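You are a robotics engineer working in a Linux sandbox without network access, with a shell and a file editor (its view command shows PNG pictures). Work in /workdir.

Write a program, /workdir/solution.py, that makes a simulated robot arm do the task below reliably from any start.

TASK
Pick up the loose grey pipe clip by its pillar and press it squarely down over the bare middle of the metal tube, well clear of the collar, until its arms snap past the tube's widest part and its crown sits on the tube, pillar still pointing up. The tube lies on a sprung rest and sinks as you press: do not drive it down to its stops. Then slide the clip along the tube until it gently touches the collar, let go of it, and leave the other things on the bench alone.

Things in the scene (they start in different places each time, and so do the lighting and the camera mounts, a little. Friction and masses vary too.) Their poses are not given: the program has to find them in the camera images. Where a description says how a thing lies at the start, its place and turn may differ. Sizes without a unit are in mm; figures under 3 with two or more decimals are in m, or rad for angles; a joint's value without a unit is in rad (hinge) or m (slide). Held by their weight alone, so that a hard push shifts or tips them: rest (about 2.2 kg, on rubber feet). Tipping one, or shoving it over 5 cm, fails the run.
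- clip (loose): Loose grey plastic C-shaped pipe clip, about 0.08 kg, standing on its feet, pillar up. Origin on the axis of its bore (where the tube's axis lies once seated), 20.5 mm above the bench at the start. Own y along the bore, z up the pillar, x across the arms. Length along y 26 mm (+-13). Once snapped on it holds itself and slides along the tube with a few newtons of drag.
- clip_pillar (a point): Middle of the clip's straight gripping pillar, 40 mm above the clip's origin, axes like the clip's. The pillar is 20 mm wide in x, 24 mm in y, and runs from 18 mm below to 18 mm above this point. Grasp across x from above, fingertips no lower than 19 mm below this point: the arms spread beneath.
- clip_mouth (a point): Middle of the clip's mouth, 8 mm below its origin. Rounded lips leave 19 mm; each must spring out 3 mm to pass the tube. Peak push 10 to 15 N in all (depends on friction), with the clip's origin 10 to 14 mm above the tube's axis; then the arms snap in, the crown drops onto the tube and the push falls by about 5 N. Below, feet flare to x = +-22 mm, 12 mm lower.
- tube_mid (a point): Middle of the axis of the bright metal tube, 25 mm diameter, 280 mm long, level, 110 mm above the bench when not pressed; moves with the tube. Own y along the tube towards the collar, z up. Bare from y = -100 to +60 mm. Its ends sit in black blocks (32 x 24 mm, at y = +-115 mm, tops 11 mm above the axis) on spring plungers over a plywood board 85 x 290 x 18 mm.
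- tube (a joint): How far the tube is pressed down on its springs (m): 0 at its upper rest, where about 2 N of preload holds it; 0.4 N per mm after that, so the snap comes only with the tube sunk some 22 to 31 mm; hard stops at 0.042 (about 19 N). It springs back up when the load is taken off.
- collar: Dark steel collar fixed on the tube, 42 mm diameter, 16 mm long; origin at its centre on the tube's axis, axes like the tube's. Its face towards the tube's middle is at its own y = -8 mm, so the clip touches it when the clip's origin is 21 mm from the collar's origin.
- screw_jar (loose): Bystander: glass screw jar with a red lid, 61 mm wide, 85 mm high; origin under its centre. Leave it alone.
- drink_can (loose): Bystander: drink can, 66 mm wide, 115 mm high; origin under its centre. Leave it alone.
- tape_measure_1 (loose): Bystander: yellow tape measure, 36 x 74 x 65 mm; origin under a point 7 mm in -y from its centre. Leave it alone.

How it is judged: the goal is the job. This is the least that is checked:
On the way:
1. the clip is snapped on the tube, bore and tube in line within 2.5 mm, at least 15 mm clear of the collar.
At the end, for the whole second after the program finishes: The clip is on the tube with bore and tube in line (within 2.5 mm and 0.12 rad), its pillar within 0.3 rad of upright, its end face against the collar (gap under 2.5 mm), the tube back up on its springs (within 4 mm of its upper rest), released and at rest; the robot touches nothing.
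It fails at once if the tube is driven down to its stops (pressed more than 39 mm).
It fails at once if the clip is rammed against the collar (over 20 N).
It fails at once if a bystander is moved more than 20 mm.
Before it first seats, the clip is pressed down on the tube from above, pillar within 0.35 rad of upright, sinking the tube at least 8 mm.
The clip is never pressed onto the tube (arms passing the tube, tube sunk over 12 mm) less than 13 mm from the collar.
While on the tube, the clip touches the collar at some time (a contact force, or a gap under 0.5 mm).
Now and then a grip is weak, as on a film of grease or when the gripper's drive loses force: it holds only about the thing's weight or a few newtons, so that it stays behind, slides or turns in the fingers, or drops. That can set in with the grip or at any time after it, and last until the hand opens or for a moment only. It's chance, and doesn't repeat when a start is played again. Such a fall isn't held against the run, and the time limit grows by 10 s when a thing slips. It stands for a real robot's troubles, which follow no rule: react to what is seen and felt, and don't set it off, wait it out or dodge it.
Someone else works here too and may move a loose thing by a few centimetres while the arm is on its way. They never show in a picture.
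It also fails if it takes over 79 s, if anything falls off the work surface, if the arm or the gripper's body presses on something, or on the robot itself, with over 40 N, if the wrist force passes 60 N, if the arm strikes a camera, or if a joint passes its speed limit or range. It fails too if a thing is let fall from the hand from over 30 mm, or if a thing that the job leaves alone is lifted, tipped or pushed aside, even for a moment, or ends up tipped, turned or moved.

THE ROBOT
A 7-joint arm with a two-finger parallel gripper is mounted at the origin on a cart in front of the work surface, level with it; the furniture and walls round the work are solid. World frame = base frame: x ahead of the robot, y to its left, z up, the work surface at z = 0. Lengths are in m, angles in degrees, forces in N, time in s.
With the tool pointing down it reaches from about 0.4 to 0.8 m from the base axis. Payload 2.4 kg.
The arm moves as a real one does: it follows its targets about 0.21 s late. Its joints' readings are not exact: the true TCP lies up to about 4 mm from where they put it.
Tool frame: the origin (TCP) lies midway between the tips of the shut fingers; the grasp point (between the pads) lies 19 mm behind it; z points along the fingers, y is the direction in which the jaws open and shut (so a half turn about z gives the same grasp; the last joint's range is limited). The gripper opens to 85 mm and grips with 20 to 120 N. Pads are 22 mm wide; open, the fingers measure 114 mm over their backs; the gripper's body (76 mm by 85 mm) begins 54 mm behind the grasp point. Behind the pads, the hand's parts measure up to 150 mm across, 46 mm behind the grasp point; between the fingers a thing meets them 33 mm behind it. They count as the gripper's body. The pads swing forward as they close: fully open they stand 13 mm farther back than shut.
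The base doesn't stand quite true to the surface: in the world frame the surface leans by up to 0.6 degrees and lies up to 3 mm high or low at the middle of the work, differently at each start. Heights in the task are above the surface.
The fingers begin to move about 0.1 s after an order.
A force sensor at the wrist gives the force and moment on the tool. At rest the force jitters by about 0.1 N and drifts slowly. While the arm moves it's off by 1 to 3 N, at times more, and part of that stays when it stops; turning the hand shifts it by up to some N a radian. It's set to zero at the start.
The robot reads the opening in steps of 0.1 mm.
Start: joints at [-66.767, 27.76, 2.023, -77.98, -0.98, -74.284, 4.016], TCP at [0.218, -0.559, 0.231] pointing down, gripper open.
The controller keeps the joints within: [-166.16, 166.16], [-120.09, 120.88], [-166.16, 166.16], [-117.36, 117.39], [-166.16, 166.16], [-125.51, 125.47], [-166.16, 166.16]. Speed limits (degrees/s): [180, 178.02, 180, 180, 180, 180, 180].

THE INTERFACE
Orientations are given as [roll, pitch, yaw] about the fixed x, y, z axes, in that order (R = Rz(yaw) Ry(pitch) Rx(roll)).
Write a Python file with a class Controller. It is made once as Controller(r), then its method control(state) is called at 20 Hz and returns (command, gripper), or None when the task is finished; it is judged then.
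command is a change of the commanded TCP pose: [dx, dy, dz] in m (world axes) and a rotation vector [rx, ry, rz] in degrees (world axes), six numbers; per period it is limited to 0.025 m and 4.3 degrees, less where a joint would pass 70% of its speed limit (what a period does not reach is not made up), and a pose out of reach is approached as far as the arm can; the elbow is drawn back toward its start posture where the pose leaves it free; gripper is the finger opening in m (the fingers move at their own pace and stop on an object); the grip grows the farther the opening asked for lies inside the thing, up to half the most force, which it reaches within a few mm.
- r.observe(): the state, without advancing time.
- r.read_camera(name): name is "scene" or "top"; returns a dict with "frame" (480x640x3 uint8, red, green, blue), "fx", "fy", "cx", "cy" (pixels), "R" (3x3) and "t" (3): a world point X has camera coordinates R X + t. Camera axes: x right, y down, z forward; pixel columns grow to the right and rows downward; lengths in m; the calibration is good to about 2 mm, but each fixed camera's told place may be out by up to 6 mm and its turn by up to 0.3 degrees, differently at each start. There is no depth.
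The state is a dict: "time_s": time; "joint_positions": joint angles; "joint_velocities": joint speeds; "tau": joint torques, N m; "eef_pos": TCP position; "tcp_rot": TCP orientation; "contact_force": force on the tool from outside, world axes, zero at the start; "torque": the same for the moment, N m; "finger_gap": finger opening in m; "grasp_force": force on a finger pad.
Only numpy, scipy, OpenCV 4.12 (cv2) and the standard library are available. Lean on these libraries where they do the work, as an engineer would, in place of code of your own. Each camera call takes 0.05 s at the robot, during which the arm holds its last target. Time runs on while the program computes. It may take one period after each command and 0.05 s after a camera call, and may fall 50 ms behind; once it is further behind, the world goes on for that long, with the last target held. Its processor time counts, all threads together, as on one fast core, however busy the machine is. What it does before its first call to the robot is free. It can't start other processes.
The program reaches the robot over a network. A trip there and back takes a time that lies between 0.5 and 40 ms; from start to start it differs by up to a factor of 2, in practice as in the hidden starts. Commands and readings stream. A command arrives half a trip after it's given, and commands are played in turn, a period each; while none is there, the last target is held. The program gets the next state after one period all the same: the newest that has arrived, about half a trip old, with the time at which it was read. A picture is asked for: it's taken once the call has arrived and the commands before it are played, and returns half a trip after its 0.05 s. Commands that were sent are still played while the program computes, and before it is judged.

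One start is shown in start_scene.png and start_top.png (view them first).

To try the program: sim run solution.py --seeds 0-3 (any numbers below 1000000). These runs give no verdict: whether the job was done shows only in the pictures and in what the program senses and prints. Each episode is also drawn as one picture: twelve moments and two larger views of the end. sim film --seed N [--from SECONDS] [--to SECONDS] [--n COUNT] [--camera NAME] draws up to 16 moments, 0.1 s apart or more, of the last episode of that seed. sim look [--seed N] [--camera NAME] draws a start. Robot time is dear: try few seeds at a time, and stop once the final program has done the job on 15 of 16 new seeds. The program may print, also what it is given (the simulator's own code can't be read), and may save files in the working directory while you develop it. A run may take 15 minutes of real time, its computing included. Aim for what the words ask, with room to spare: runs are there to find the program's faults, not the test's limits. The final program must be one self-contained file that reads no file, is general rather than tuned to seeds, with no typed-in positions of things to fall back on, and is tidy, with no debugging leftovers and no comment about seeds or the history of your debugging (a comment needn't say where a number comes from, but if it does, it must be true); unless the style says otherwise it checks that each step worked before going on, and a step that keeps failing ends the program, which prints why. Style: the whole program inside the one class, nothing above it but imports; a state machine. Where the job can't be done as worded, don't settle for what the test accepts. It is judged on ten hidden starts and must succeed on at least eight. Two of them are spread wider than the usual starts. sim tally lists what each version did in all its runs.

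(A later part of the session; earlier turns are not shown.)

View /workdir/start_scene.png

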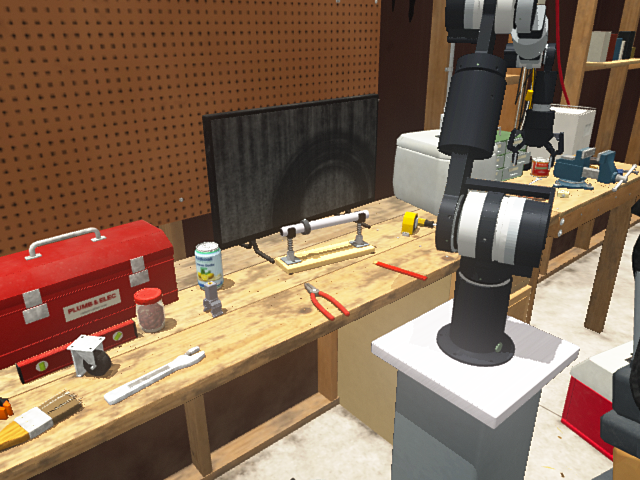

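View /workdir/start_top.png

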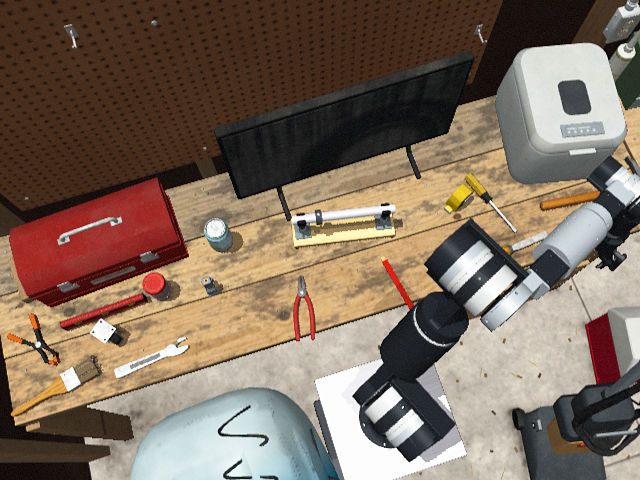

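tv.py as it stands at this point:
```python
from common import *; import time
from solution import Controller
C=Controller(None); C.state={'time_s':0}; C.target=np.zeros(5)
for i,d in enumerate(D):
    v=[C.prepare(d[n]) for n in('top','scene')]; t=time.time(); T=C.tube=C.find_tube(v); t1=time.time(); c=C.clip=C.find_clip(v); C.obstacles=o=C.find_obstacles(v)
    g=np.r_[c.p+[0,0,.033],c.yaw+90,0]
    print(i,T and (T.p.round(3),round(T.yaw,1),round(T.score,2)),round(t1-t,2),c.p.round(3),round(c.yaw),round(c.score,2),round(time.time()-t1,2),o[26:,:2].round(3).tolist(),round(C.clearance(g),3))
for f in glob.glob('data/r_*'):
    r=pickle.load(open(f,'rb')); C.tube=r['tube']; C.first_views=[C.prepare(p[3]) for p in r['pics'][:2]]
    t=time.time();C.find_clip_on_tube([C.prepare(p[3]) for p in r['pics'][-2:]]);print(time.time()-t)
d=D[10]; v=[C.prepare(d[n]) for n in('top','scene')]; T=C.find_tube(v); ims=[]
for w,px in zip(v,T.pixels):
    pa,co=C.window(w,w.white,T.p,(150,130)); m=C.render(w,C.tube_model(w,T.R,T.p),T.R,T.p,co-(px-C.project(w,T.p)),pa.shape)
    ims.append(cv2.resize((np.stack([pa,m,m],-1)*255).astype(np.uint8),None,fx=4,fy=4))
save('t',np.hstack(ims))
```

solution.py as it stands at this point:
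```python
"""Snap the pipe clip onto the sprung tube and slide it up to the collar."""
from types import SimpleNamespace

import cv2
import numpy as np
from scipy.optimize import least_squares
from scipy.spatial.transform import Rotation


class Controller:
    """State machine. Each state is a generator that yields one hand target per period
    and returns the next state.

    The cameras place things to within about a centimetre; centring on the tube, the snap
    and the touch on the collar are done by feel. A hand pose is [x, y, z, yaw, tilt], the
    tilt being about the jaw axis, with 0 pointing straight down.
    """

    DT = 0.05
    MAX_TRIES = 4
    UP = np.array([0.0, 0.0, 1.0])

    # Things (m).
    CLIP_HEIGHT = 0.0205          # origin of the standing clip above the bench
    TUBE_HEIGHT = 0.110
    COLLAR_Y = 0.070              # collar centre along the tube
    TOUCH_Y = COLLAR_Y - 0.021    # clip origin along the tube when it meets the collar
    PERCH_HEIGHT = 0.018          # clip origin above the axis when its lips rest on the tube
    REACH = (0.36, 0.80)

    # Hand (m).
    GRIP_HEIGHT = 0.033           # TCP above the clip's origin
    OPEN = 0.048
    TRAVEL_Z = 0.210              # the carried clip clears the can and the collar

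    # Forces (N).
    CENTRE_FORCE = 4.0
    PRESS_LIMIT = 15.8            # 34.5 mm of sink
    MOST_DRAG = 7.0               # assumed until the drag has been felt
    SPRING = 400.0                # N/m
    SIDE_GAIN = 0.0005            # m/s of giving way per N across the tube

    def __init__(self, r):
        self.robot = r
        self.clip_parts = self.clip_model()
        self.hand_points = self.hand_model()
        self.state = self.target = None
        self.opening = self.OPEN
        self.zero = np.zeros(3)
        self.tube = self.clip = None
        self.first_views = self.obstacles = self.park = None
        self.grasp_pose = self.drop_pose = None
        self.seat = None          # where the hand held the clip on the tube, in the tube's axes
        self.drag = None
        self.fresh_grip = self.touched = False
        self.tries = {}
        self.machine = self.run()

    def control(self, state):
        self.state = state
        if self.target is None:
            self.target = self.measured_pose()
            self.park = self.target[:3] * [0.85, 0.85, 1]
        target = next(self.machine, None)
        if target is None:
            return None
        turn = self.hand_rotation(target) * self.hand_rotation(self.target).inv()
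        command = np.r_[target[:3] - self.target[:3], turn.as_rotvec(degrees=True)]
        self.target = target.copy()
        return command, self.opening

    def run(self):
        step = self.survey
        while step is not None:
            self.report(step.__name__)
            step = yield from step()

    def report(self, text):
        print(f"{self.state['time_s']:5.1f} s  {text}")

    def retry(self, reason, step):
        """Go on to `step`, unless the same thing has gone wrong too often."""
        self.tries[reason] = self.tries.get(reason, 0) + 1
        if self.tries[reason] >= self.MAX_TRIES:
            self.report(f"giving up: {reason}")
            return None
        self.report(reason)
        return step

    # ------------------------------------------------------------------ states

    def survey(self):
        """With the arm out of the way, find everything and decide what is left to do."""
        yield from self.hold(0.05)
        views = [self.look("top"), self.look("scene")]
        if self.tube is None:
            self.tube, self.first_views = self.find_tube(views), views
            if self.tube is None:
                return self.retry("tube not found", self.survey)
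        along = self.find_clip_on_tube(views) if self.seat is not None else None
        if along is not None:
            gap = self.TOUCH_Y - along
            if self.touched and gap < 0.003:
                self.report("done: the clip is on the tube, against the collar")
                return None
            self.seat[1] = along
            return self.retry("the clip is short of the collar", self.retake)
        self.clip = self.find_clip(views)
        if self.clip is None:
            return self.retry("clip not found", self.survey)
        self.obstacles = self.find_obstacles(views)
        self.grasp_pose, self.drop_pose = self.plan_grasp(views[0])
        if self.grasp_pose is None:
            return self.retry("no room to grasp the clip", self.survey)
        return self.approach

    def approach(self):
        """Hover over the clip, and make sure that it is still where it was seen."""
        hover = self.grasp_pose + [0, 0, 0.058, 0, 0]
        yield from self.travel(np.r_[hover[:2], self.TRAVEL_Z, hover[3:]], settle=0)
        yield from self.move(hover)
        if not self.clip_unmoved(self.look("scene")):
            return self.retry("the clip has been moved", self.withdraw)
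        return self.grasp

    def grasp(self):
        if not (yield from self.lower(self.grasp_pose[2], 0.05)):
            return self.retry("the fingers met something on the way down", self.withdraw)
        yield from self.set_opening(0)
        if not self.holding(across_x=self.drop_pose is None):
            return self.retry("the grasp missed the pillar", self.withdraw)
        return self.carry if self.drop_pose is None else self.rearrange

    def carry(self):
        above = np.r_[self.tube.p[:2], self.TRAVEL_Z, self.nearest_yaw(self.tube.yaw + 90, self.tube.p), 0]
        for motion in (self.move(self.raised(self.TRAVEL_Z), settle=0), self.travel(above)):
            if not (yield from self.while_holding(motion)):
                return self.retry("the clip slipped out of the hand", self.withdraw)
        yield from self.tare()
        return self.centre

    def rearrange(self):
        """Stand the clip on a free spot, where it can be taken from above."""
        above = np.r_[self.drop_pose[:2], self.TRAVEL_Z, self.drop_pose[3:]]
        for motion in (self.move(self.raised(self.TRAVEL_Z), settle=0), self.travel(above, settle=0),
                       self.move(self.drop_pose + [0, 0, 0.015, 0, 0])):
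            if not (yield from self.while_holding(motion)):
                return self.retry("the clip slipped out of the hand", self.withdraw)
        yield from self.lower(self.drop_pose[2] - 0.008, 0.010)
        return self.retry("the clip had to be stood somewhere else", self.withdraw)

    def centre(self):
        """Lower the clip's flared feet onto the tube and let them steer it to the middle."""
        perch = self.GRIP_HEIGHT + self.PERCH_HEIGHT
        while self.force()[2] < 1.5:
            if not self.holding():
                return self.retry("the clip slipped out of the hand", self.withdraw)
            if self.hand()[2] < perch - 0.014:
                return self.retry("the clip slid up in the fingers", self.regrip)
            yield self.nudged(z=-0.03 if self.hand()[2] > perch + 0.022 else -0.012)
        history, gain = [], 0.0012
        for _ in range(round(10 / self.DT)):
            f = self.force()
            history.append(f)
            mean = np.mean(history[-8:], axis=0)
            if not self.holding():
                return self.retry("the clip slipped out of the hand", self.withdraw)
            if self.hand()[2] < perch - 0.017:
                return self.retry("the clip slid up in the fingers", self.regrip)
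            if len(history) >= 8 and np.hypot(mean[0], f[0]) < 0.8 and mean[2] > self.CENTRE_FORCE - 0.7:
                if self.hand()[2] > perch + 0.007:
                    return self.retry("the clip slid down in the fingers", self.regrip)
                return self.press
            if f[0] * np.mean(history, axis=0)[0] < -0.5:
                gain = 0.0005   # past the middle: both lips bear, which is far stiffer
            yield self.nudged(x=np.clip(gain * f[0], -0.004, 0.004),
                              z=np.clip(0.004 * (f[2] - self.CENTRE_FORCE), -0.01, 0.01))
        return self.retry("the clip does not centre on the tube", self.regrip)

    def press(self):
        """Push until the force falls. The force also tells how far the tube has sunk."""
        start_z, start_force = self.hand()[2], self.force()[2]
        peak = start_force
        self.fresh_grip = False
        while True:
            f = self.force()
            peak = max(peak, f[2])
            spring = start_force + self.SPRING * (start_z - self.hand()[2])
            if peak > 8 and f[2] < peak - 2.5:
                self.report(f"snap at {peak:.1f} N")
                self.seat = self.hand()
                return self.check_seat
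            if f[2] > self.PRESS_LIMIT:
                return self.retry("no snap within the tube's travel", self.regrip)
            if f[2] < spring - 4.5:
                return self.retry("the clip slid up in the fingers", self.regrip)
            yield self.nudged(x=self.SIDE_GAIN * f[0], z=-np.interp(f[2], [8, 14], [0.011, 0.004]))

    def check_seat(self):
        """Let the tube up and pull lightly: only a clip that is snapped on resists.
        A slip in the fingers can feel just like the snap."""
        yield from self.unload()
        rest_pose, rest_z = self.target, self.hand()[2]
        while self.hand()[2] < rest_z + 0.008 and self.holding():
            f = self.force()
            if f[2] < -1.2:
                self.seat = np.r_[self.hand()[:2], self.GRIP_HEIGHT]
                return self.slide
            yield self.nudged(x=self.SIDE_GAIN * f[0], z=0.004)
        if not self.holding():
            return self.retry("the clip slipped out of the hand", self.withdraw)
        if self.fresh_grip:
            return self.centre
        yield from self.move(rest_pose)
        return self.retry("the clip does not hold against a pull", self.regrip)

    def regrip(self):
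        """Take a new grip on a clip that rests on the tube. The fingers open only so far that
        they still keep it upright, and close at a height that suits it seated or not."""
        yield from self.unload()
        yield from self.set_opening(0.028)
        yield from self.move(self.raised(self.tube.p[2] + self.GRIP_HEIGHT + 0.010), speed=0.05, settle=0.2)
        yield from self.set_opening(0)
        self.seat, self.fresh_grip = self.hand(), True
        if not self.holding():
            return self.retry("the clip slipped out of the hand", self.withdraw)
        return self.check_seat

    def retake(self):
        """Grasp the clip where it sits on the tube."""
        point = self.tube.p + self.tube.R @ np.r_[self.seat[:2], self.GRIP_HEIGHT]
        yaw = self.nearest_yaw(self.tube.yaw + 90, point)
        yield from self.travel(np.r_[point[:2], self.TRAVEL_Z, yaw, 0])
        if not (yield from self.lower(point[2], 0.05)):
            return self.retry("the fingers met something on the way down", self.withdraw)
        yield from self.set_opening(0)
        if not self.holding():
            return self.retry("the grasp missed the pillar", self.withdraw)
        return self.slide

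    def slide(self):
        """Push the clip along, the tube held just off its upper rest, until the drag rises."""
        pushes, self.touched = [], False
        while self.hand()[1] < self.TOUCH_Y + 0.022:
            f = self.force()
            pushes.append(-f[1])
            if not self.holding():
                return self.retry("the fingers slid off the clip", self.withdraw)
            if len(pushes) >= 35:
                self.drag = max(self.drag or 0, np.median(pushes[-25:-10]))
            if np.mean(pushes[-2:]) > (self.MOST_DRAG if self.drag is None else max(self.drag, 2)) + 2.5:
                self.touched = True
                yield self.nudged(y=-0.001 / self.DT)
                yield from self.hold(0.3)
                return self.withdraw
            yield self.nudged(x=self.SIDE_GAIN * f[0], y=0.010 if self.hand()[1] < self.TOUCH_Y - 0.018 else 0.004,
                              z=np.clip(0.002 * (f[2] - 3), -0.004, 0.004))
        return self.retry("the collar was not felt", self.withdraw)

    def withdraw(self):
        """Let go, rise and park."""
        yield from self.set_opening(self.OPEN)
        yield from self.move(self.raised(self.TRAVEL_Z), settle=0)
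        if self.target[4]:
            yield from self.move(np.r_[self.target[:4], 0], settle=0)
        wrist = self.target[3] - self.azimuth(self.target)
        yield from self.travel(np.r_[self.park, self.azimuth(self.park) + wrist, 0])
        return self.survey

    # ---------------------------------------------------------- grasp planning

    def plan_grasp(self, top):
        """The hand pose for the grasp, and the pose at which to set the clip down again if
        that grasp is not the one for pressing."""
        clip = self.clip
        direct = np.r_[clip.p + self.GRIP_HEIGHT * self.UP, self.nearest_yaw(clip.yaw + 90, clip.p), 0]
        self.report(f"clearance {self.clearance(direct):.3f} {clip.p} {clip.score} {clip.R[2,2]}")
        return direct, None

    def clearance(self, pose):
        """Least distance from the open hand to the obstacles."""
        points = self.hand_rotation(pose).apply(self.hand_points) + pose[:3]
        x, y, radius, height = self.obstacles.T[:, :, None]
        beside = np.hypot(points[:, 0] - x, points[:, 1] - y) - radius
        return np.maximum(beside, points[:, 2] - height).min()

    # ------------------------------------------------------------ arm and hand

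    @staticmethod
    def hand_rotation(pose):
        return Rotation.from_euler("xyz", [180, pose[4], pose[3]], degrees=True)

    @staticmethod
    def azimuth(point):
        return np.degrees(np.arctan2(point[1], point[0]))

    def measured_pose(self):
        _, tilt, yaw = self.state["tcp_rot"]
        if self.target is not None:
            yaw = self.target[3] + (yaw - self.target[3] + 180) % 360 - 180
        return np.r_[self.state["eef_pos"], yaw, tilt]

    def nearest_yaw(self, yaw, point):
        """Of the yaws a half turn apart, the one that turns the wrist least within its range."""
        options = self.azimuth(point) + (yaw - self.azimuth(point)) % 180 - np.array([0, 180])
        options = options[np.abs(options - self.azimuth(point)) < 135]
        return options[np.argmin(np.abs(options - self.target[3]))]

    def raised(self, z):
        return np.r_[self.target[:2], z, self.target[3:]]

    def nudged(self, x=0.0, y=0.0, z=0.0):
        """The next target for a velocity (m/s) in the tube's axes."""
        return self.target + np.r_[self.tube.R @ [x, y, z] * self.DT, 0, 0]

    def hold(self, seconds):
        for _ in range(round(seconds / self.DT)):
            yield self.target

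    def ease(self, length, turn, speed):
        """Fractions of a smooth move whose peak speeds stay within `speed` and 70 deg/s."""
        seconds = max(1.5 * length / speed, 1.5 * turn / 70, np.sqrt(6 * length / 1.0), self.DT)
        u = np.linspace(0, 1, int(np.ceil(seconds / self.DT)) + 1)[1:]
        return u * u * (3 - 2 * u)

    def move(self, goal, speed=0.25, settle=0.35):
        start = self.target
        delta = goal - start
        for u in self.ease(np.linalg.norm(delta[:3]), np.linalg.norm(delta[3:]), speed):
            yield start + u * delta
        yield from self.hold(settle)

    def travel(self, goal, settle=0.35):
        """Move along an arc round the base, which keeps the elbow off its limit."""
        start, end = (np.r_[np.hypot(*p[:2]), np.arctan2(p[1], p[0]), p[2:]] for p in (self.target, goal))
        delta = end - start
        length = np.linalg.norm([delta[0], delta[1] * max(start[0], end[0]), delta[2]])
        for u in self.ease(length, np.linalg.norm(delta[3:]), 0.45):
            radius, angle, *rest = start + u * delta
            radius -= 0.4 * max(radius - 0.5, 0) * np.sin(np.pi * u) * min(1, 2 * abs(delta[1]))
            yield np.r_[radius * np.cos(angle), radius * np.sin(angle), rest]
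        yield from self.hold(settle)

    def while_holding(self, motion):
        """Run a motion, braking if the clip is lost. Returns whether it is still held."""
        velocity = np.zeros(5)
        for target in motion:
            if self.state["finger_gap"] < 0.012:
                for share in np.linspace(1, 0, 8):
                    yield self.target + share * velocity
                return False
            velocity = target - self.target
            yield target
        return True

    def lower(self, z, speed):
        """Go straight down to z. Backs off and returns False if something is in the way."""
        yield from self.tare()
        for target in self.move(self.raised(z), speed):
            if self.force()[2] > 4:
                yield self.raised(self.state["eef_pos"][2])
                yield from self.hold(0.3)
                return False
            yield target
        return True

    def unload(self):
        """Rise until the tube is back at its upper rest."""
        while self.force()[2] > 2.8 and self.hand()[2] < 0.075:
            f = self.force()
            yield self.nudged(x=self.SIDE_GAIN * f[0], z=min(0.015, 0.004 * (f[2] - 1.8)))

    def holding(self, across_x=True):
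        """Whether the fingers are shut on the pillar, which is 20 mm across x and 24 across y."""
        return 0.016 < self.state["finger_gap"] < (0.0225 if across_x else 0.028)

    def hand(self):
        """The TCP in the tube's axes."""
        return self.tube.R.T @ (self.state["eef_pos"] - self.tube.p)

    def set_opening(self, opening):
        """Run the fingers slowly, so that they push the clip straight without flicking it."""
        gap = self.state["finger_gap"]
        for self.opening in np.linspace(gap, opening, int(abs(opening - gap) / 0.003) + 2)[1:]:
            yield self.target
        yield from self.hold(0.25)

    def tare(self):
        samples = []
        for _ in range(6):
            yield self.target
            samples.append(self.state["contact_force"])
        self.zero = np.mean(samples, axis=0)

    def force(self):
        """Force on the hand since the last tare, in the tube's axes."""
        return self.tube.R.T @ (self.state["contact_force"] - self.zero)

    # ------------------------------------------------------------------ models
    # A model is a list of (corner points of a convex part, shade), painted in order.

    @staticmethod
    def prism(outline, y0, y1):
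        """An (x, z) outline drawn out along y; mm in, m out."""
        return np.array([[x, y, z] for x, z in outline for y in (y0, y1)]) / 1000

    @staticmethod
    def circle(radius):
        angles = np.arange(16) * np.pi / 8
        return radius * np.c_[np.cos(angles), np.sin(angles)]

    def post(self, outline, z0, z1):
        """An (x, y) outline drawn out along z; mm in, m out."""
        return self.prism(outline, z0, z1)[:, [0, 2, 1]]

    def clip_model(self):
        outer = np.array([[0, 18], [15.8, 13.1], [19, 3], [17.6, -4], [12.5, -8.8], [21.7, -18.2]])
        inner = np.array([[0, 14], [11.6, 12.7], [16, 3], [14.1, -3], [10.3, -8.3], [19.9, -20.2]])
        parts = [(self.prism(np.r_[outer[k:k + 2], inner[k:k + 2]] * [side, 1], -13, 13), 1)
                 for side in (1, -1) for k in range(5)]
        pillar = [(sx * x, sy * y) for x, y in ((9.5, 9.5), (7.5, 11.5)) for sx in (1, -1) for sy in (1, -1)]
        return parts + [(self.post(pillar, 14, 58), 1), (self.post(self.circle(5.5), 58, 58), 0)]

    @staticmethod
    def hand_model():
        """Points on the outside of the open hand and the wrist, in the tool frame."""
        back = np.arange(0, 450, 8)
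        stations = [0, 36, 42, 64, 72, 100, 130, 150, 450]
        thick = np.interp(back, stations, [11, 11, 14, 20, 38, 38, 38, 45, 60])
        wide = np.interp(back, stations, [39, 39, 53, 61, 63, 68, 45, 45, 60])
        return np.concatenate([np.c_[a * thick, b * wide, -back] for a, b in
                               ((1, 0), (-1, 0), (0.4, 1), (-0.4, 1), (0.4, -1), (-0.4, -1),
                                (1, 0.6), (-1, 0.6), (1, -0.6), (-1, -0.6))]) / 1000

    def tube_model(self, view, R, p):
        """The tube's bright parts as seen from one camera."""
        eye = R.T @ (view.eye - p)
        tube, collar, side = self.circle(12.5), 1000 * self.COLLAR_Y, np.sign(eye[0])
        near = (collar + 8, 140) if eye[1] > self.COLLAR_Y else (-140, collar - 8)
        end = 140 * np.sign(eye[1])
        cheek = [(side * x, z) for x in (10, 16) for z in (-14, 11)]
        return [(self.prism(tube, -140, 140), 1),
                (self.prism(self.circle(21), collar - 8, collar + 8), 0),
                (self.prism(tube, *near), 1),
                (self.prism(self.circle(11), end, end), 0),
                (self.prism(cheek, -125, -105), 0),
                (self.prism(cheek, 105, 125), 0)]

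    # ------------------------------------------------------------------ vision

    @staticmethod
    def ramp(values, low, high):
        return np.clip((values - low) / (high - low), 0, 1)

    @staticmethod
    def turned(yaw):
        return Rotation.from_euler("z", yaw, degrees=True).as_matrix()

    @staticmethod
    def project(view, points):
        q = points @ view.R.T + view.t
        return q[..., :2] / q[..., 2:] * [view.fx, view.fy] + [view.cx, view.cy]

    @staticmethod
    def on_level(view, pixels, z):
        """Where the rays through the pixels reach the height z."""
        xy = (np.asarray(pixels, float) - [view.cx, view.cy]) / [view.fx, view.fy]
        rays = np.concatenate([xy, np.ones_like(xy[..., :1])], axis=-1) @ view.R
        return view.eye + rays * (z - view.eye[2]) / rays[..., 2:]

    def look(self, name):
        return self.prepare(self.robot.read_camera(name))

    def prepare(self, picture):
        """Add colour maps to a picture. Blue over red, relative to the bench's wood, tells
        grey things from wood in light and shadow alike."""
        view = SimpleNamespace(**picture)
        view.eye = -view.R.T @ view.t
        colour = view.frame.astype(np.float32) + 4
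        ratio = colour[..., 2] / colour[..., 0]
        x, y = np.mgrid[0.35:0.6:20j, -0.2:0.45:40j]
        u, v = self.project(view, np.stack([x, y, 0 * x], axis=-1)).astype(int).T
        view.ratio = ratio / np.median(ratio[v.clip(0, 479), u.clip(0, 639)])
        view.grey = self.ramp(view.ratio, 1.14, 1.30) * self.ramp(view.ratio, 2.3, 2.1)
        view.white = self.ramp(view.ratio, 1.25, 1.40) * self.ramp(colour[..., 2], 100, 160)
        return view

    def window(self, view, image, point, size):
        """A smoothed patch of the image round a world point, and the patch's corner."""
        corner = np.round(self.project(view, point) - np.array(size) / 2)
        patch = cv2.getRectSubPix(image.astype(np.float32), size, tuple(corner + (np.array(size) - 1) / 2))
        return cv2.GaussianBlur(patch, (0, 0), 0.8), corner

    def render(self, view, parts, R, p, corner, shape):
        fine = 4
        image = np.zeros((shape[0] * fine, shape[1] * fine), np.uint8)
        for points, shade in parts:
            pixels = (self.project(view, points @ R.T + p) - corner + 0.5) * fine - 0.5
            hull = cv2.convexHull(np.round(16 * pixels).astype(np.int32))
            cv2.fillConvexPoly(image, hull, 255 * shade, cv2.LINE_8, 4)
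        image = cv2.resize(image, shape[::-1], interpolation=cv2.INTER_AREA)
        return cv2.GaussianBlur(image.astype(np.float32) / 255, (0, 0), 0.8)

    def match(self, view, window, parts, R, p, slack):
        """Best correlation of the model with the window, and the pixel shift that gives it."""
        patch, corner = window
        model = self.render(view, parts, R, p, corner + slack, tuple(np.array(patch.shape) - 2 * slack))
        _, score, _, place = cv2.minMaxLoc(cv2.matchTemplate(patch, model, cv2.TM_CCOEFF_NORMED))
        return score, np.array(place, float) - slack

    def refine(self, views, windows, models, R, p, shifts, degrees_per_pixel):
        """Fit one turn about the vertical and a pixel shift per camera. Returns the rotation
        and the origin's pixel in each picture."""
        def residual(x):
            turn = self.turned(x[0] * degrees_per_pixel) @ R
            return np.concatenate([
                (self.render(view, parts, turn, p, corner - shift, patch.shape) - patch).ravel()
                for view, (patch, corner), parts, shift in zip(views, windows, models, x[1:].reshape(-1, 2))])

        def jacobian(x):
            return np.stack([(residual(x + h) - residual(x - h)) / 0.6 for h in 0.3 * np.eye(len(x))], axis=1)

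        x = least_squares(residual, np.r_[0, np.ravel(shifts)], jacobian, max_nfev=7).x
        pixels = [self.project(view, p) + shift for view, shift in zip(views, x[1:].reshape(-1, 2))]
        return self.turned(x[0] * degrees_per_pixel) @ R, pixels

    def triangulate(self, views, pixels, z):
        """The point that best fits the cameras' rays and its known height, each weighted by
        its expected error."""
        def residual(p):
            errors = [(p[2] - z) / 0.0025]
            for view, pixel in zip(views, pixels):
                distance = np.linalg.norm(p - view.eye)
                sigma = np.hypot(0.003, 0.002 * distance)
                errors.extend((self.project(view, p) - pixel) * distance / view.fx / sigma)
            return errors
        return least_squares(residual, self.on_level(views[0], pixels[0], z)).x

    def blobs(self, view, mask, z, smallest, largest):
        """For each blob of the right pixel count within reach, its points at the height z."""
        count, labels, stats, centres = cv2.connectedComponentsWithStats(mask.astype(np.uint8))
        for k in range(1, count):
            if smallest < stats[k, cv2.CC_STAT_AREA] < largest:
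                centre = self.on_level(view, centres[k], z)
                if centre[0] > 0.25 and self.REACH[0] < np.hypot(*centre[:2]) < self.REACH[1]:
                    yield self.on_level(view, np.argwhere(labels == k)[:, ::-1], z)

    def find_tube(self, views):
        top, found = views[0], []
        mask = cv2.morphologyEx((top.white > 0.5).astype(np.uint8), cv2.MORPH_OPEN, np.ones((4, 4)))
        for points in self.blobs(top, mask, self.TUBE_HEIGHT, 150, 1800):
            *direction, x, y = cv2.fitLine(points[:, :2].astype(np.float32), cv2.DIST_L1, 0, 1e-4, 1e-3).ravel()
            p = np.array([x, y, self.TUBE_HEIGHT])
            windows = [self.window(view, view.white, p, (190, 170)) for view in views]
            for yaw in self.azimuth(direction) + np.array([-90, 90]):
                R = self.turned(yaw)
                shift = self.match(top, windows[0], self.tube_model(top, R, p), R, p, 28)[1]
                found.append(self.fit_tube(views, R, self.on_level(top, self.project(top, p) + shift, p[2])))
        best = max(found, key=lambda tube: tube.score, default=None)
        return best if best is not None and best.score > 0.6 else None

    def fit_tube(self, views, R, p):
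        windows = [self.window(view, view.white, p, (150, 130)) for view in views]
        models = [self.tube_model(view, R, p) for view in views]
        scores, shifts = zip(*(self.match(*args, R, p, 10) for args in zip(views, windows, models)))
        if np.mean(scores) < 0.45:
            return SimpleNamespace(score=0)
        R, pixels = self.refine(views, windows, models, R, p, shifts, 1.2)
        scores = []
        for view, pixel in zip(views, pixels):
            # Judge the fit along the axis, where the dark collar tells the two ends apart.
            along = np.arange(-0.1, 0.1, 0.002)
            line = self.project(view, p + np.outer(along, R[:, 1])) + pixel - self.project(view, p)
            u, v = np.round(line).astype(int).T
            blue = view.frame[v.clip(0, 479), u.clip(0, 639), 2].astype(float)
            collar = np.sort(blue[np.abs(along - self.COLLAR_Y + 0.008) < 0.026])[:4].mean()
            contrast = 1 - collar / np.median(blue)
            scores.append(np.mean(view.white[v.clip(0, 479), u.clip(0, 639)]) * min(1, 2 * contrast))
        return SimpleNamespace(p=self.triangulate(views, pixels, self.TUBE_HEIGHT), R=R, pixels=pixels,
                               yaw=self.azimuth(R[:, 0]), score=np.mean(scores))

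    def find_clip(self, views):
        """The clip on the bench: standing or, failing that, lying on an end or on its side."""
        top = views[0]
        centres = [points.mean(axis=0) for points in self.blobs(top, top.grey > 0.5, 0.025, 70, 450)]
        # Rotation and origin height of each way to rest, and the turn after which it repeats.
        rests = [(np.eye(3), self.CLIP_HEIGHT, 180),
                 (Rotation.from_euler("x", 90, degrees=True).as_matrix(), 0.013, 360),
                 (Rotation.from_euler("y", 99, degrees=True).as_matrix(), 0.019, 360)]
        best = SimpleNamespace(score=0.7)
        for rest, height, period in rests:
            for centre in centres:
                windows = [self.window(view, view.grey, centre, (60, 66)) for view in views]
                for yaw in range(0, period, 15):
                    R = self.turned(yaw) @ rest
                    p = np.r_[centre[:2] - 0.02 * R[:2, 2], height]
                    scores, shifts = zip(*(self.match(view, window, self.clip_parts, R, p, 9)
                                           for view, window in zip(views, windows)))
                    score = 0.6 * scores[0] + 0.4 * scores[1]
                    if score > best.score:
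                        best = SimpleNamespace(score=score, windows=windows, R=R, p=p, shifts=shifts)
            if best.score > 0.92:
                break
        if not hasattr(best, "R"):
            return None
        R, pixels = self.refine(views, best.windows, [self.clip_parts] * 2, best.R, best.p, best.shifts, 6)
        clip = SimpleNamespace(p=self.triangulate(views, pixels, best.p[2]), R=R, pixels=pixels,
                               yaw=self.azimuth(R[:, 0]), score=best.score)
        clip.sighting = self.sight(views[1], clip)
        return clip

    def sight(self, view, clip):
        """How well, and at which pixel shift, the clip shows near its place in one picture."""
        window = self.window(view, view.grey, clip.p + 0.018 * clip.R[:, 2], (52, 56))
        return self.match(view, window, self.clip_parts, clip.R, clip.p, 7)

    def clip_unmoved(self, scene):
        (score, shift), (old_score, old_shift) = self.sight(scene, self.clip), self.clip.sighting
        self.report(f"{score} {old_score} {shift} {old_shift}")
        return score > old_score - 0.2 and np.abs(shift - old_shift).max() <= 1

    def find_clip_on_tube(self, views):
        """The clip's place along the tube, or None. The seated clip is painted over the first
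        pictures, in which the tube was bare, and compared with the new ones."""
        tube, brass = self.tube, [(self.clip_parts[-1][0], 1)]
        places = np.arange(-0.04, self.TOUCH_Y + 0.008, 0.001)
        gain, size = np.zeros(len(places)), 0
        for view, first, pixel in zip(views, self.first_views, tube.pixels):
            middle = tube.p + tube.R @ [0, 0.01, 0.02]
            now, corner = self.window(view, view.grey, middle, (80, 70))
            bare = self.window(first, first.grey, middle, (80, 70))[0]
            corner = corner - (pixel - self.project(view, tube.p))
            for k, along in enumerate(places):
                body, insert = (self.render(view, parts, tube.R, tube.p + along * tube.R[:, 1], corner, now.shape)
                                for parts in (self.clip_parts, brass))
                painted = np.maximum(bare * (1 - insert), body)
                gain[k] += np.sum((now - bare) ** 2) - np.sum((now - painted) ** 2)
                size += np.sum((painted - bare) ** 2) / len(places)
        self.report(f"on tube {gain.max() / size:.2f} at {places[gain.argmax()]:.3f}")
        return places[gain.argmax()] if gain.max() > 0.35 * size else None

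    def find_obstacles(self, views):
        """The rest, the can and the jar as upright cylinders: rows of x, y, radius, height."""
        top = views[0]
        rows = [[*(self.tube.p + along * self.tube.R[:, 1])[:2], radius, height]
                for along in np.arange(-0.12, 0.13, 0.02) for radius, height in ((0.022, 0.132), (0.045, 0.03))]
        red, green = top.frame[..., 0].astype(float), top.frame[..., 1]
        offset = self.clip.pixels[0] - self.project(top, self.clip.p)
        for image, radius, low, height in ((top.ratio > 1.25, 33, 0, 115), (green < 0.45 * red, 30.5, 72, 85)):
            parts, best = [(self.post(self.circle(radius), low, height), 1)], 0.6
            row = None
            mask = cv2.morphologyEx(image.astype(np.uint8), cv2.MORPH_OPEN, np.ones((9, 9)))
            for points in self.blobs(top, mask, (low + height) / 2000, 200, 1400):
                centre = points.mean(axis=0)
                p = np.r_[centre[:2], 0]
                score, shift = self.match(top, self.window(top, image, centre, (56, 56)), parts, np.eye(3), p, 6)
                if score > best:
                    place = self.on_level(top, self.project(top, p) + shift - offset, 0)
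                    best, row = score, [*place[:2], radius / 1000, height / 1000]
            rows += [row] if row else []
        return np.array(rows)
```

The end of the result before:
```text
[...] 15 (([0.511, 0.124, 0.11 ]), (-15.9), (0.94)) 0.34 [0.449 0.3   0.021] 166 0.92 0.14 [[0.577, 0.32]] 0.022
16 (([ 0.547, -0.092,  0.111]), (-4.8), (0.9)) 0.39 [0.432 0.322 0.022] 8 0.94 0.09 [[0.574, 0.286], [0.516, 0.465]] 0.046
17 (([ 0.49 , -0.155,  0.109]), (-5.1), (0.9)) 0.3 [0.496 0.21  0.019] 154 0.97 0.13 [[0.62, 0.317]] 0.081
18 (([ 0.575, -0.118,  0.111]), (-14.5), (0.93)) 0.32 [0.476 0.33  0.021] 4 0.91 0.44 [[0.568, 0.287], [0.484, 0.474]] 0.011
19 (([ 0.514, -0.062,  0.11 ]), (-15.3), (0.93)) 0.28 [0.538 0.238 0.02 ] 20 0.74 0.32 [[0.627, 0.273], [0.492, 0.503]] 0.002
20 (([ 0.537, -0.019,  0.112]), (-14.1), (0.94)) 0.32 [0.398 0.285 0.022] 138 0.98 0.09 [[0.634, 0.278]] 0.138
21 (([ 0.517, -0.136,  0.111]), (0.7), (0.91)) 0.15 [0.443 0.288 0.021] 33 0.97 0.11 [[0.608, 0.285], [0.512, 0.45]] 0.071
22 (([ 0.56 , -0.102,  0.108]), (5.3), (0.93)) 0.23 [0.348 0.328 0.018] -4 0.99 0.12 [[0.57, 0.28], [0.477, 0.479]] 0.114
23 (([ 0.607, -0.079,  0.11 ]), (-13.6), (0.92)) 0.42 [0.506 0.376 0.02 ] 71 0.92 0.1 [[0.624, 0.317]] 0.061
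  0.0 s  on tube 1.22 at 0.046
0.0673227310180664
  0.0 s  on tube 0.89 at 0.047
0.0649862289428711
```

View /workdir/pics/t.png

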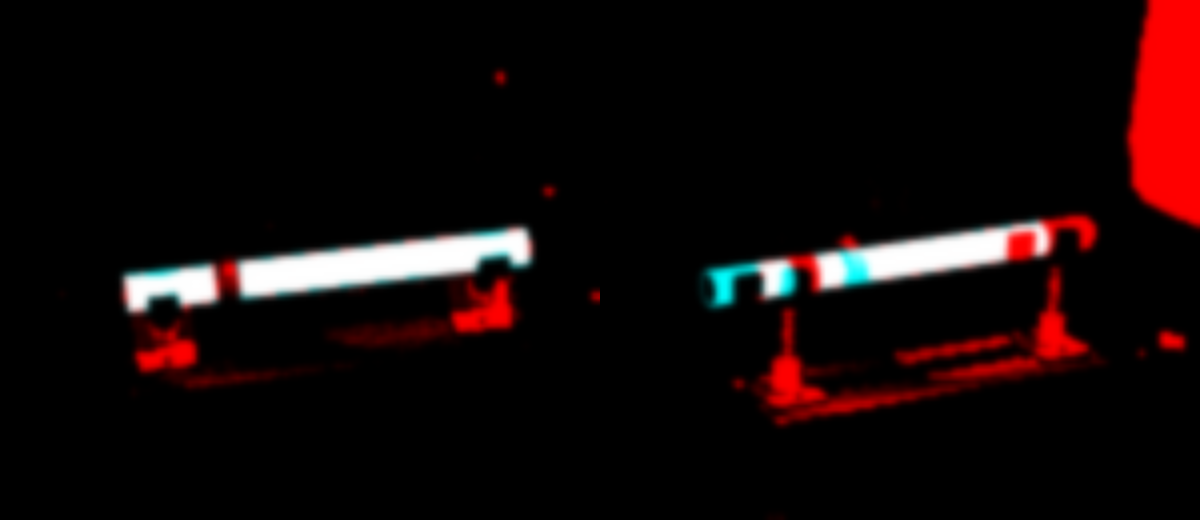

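```bash
cd /workdir; cat > edit2.py <<'E'
s=open('solution.py').read()
def rep(a,b):
    global s
    assert a in s,a
    s=s.replace(a,b)
rep("COLLAR_Y = 0.070","COLLAR_Y = 0.068")
rep('''        """Best correlation of the model with the window, and the pixel shift that gives it."""''','''        """Best correlation of the model and a narrow band round it with the window, and the
        pixel shift that gives it."""''')
rep('''        _, score, _, place = cv2.minMaxLoc(cv2.matchTemplate(patch, model, cv2.TM_CCOEFF_NORMED))
        return score, np.array(place, float) - slack
''','''        band = cv2.dilate((model > 0.3).astype(np.uint8), np.ones((7, 7))).astype(np.float32)
        kernel = band * (model - model.sum() / max(band.sum(), 1))
        product, total, squares = (cv2.matchTemplate(image, template, cv2.TM_CCORR) for image, template in
                                   ((patch, kernel), (patch, band), (patch * patch, band)))
        # The floor on the patch's variance keeps faint patterns from scoring well.
        energy = np.sum(kernel ** 2) + 1e-6
        variance = np.maximum(squares - total ** 2 / max(band.sum(), 1), 0.5 * energy)
        _, score, _, place = cv2.minMaxLoc(product / np.sqrt(variance * energy))
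        return score, np.array(place, float) - slack
''')
a=s.index("        offset = self.clip.pixels[0]")
s=s[:a]+'''        offset = self.clip.pixels[0] - self.project(top, self.clip.p)
        near = np.r_[self.clip.p[:2], 0]
        for image, radius, low, height in ((top.ratio > 1.25, 33, 0, 115), (green < 0.45 * red, 30.5, 72, 85)):
            parts = [(self.post(self.circle(radius), low, height), 1)]
            score, shift = self.match(top, self.window(top, image, near, (240, 240)), parts, np.eye(3), near, 85)
            self.report(f"obstacle {score}")
            if score > 0.6:
                middle = (low + height) / 2000
                place = self.on_level(top, self.project(top, near + middle * self.UP) + shift - offset, middle)
                rows.append([*place[:2], radius / 1000, height / 1000])
        return np.array(rows)
'''
a=s.index("        clip = self.clip\n        direct"); b=s.index("    def clearance(")
s=s[:a]+'''        clip = self.clip
        if clip.R[2, 2] < 0.5:
            return None, None
        direct = self.upright_grasp(clip.p, clip.yaw + 90)
        self.report(f"clearance {self.clearance(direct):.3f} {clip.p} {clip.score}")
        if self.clearance(direct) > self.MARGIN:
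            return direct, None
        # Too tight for the knuckles: take it the other way round and draw it clear.
        crosswise = self.upright_grasp(clip.p, clip.yaw)
        shifts = [np.r_[self.turned(angle)[:2, 0] * distance, 0, 0, 0]
                  for distance in (0.03, 0.045) for angle in range(0, 360, 30)]
        shifts = [shift for shift in shifts if self.bare(top, clip.p + shift[:3])]

        def room(shift):
            return min(self.clearance(direct + shift), self.clearance(crosswise + shift), 2.5 * self.MARGIN)
        shift = max(shifts, key=room, default=None)
        if shift is not None and min(room(shift), self.clearance(crosswise)) > self.clearance(direct):
            return crosswise, crosswise + shift
        return (direct if self.clearance(direct) > 0 else None), None

    def upright_grasp(self, origin, yaw):
        return np.r_[origin + self.GRIP_HEIGHT * self.UP, self.nearest_yaw(yaw, origin), 0]

    def bare(self, top, spot):
        """Whether the clip could stand there: within reach, on wood with nothing else on it."""
        x, y = np.mgrid[-0.03:0.03:13j, -0.03:0.03:13j].reshape(2, -1)
        points = np.c_[spot[0] + x, spot[1] + y, 0 * x]
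        pixels = self.project(top, points)
        u, v = np.round(pixels).astype(int).T
        odd = np.abs(top.ratio[v.clip(0, 479), u.clip(0, 639)] - 1) > 0.3
        clip = self.project(top, self.clip.p + 0.018 * self.clip.R[:, 2])
        odd &= np.linalg.norm(pixels - clip, axis=1) > (13 if self.clip.R[2, 2] > 0.5 else 19)
        free = np.hypot(*(self.obstacles[:, :2] - spot[:2]).T) - self.obstacles[:, 2]
        return odd.sum() < 3 and free.min() > 0.04 and 0.44 < np.hypot(*spot[:2]) < 0.7

'''+s[b:]
rep("    OPEN = 0.048\n","    OPEN = 0.048\n    MARGIN = 0.012                # room kept between the hand and other things\n")
rep('''        above = np.r_[self.drop_pose[:2], self.TRAVEL_Z, self.drop_pose[3:]]
        for motion in (self.move(self.raised(self.TRAVEL_Z), settle=0), self.travel(above, settle=0),
                       self.move(self.drop_pose + [0, 0, 0.015, 0, 0])):
''','''        above = self.drop_pose + [0, 0, 0.008, 0, 0]
        for motion in (self.move(self.raised(above[2]), settle=0), self.move(above)):
''')
open('solution.py','w').write(s)
E
python3 edit2.py; python3 tv.py | sed 's/np.float[0-9]*//g;s/array//' | cut -c1-170 | paste - - - | sed 's/0.0 s  obstacle \(0\...\)[0-9]*/\1/g'
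```

```text
  0.97	  0.86	0 (([ 0.501, -0.062,  0.11 ]), (15.4), (0.9)) 0.39 [0.411 0.255 0.021] 81 0.96 0.21 [[0.591, 0.285], [0.501, 0.463]] 0.099
  0.91	  0.94	1 (([0.495, 0.044, 0.11 ]), (-17.1), (0.93)) 0.36 [0.513 0.385 0.02 ] 58 0.97 0.19 [[0.594, 0.259], [0.514, 0.478]] 0.019
  0.94	  0.98	2 (([ 0.512, -0.132,  0.108]), (-14.2), (0.93)) 0.31 [0.46  0.344 0.019] 149 0.94 0.21 [[0.568, 0.312], [0.491, 0.465]] 0.015
  0.93	  0.95	3 (([ 0.497, -0.077,  0.11 ]), (2.9), (0.9)) 0.34 [0.375 0.355 0.02 ] 55 0.97 0.21 [[0.568, 0.306], [0.501, 0.423]] 0.05
  0.94	  0.82	4 (([0.52 , 0.083, 0.111]), (-7.5), (0.93)) 0.35 [0.399 0.316 0.021] 36 0.97 0.17 [[0.586, 0.317], [0.454, 0.515]] 0.093
  0.94	  0.96	5 (([ 0.537, -0.08 ,  0.111]), (-11.1), (0.93)) 0.35 [0.453 0.341 0.021] 13 0.97 0.2 [[0.599, 0.322], [0.496, 0.48]] 0.046
  0.93	  0.87	6 (([ 0.509, -0.029,  0.111]), (-4.6), (0.92)) 0.36 [0.486 0.334 0.022] 169 0.93 0.19 [[0.582, 0.294], [0.522, 0.435]] 0.011
  0.93	  0.77	7 (([0.524, 0.023, 0.11 ]), (-9.5), (0.92)) 0.37 [0.44  0.351 0.02 ] 24 0.94 0.21 [[0.604, 0.294], [0.522, 0.478]] 0.061
  0.94	  0.95	8 (([ 0.509, -0.173,  0.109]), (9.5), (0.88)) 0.36 [0.518 0.306 0.02 ] 109 0.92 0.2 [[0.61, 0.281], [0.485, 0.477]] 0.011
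  0.92	  0.97	9 (([0.525, 0.086, 0.111]), (9.8), (0.91)) 0.36 [0.417 0.338 0.021] 36 0.97 0.22 [[0.603, 0.259], [0.486, 0.45]] 0.041
  0.75	  0.94	10 (([ 0.542, -0.12 ,  0.111]), (-12.2), (0.95)) 0.34 [0.367 0.398 0.022] 117 0.97 0.17 [[0.589, 0.301], [0.49, 0.471]] 0.075
  0.95	  0.97	11 (([ 0.485, -0.068,  0.11 ]), (-16.0), (0.93)) 0.39 [0.533 0.286 0.02 ] 163 0.97 0.22 [[0.661, 0.311], [0.486, 0.484]] 0.034
  0.95	  0.69	12 (([0.527, 0.083, 0.111]), (-11.2), (0.93)) 0.35 [0.441 0.306 0.021] 151 0.97 0.2 [[0.611, 0.29], [0.525, 0.494]] 0.061
  0.88	  0.69	13 (([0.528, 0.072, 0.11 ]), (-8.5), (0.93)) 0.38 [0.439 0.412 0.021] 149 0.97 0.2 [[0.628, 0.264], [0.532, 0.499]] 0.054
  0.95	  0.87	14 (([ 0.495, -0.099,  0.11 ]), (12.6), (0.9)) 0.32 [0.568 0.288 0.021] -8 0.97 0.19 [[0.706, 0.322], [0.509, 0.491]] 0.042
  0.92	  0.81	15 (([0.511, 0.125, 0.11 ]), (-15.9), (0.94)) 0.31 [0.449 0.3   0.021] 166 0.89 0.94 [[0.577, 0.321], [0.509, 0.466]] 0.022
  0.93	  0.83	16 (([ 0.547, -0.093,  0.111]), (-4.5), (0.9)) 0.37 [0.432 0.322 0.022] 8 0.94 0.16 [[0.574, 0.286], [0.516, 0.467]] 0.046
  0.93	  0.52	17 (([ 0.49 , -0.154,  0.109]), (-5.1), (0.9)) 0.25 [0.496 0.21  0.019] 154 0.97 0.23 [[0.619, 0.318]] 0.081
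  0.93	  0.96	18 (([ 0.575, -0.117,  0.111]), (-14.6), (0.92)) 0.33 [0.476 0.33  0.021] 4 0.93 0.22 [[0.567, 0.286], [0.489, 0.474]] 0.011
  0.93	  0.53	19 (([ 0.514, -0.061,  0.11 ]), (-15.4), (0.93)) 0.38 [0.538 0.238 0.02 ] 20 0.97 0.16 [[0.626, 0.271]] 0.002
  0.95	  0.92	20 (([ 0.537, -0.017,  0.112]), (-14.1), (0.94)) 0.39 [0.398 0.285 0.022] 138 0.97 0.15 [[0.634, 0.275], [0.497, 0.465]] 0.126
  0.96	  0.87	21 (([ 0.517, -0.136,  0.111]), (0.8), (0.91)) 0.26 [0.443 0.288 0.021] 33 0.97 0.2 [[0.609, 0.286], [0.513, 0.45]] 0.071
  0.93	  0.96	22 (([ 0.56 , -0.101,  0.108]), (5.3), (0.92)) 0.38 [0.348 0.328 0.018] -4 0.98 0.2 [[0.57, 0.278], [0.478, 0.481]] 0.116
  0.91	  0.84	23 (([ 0.607, -0.079,  0.11 ]), (-13.7), (0.92)) 0.4 [0.506 0.376 0.02 ] 70 0.93 0.2 [[0.623, 0.319], [0.517, 0.476]] 0.016
  0.0 s  on tube 1.22 at 0.046	0.08043646812438965	  0.0 s  on tube 0.88 at 0.047
0.07067418098449707
```

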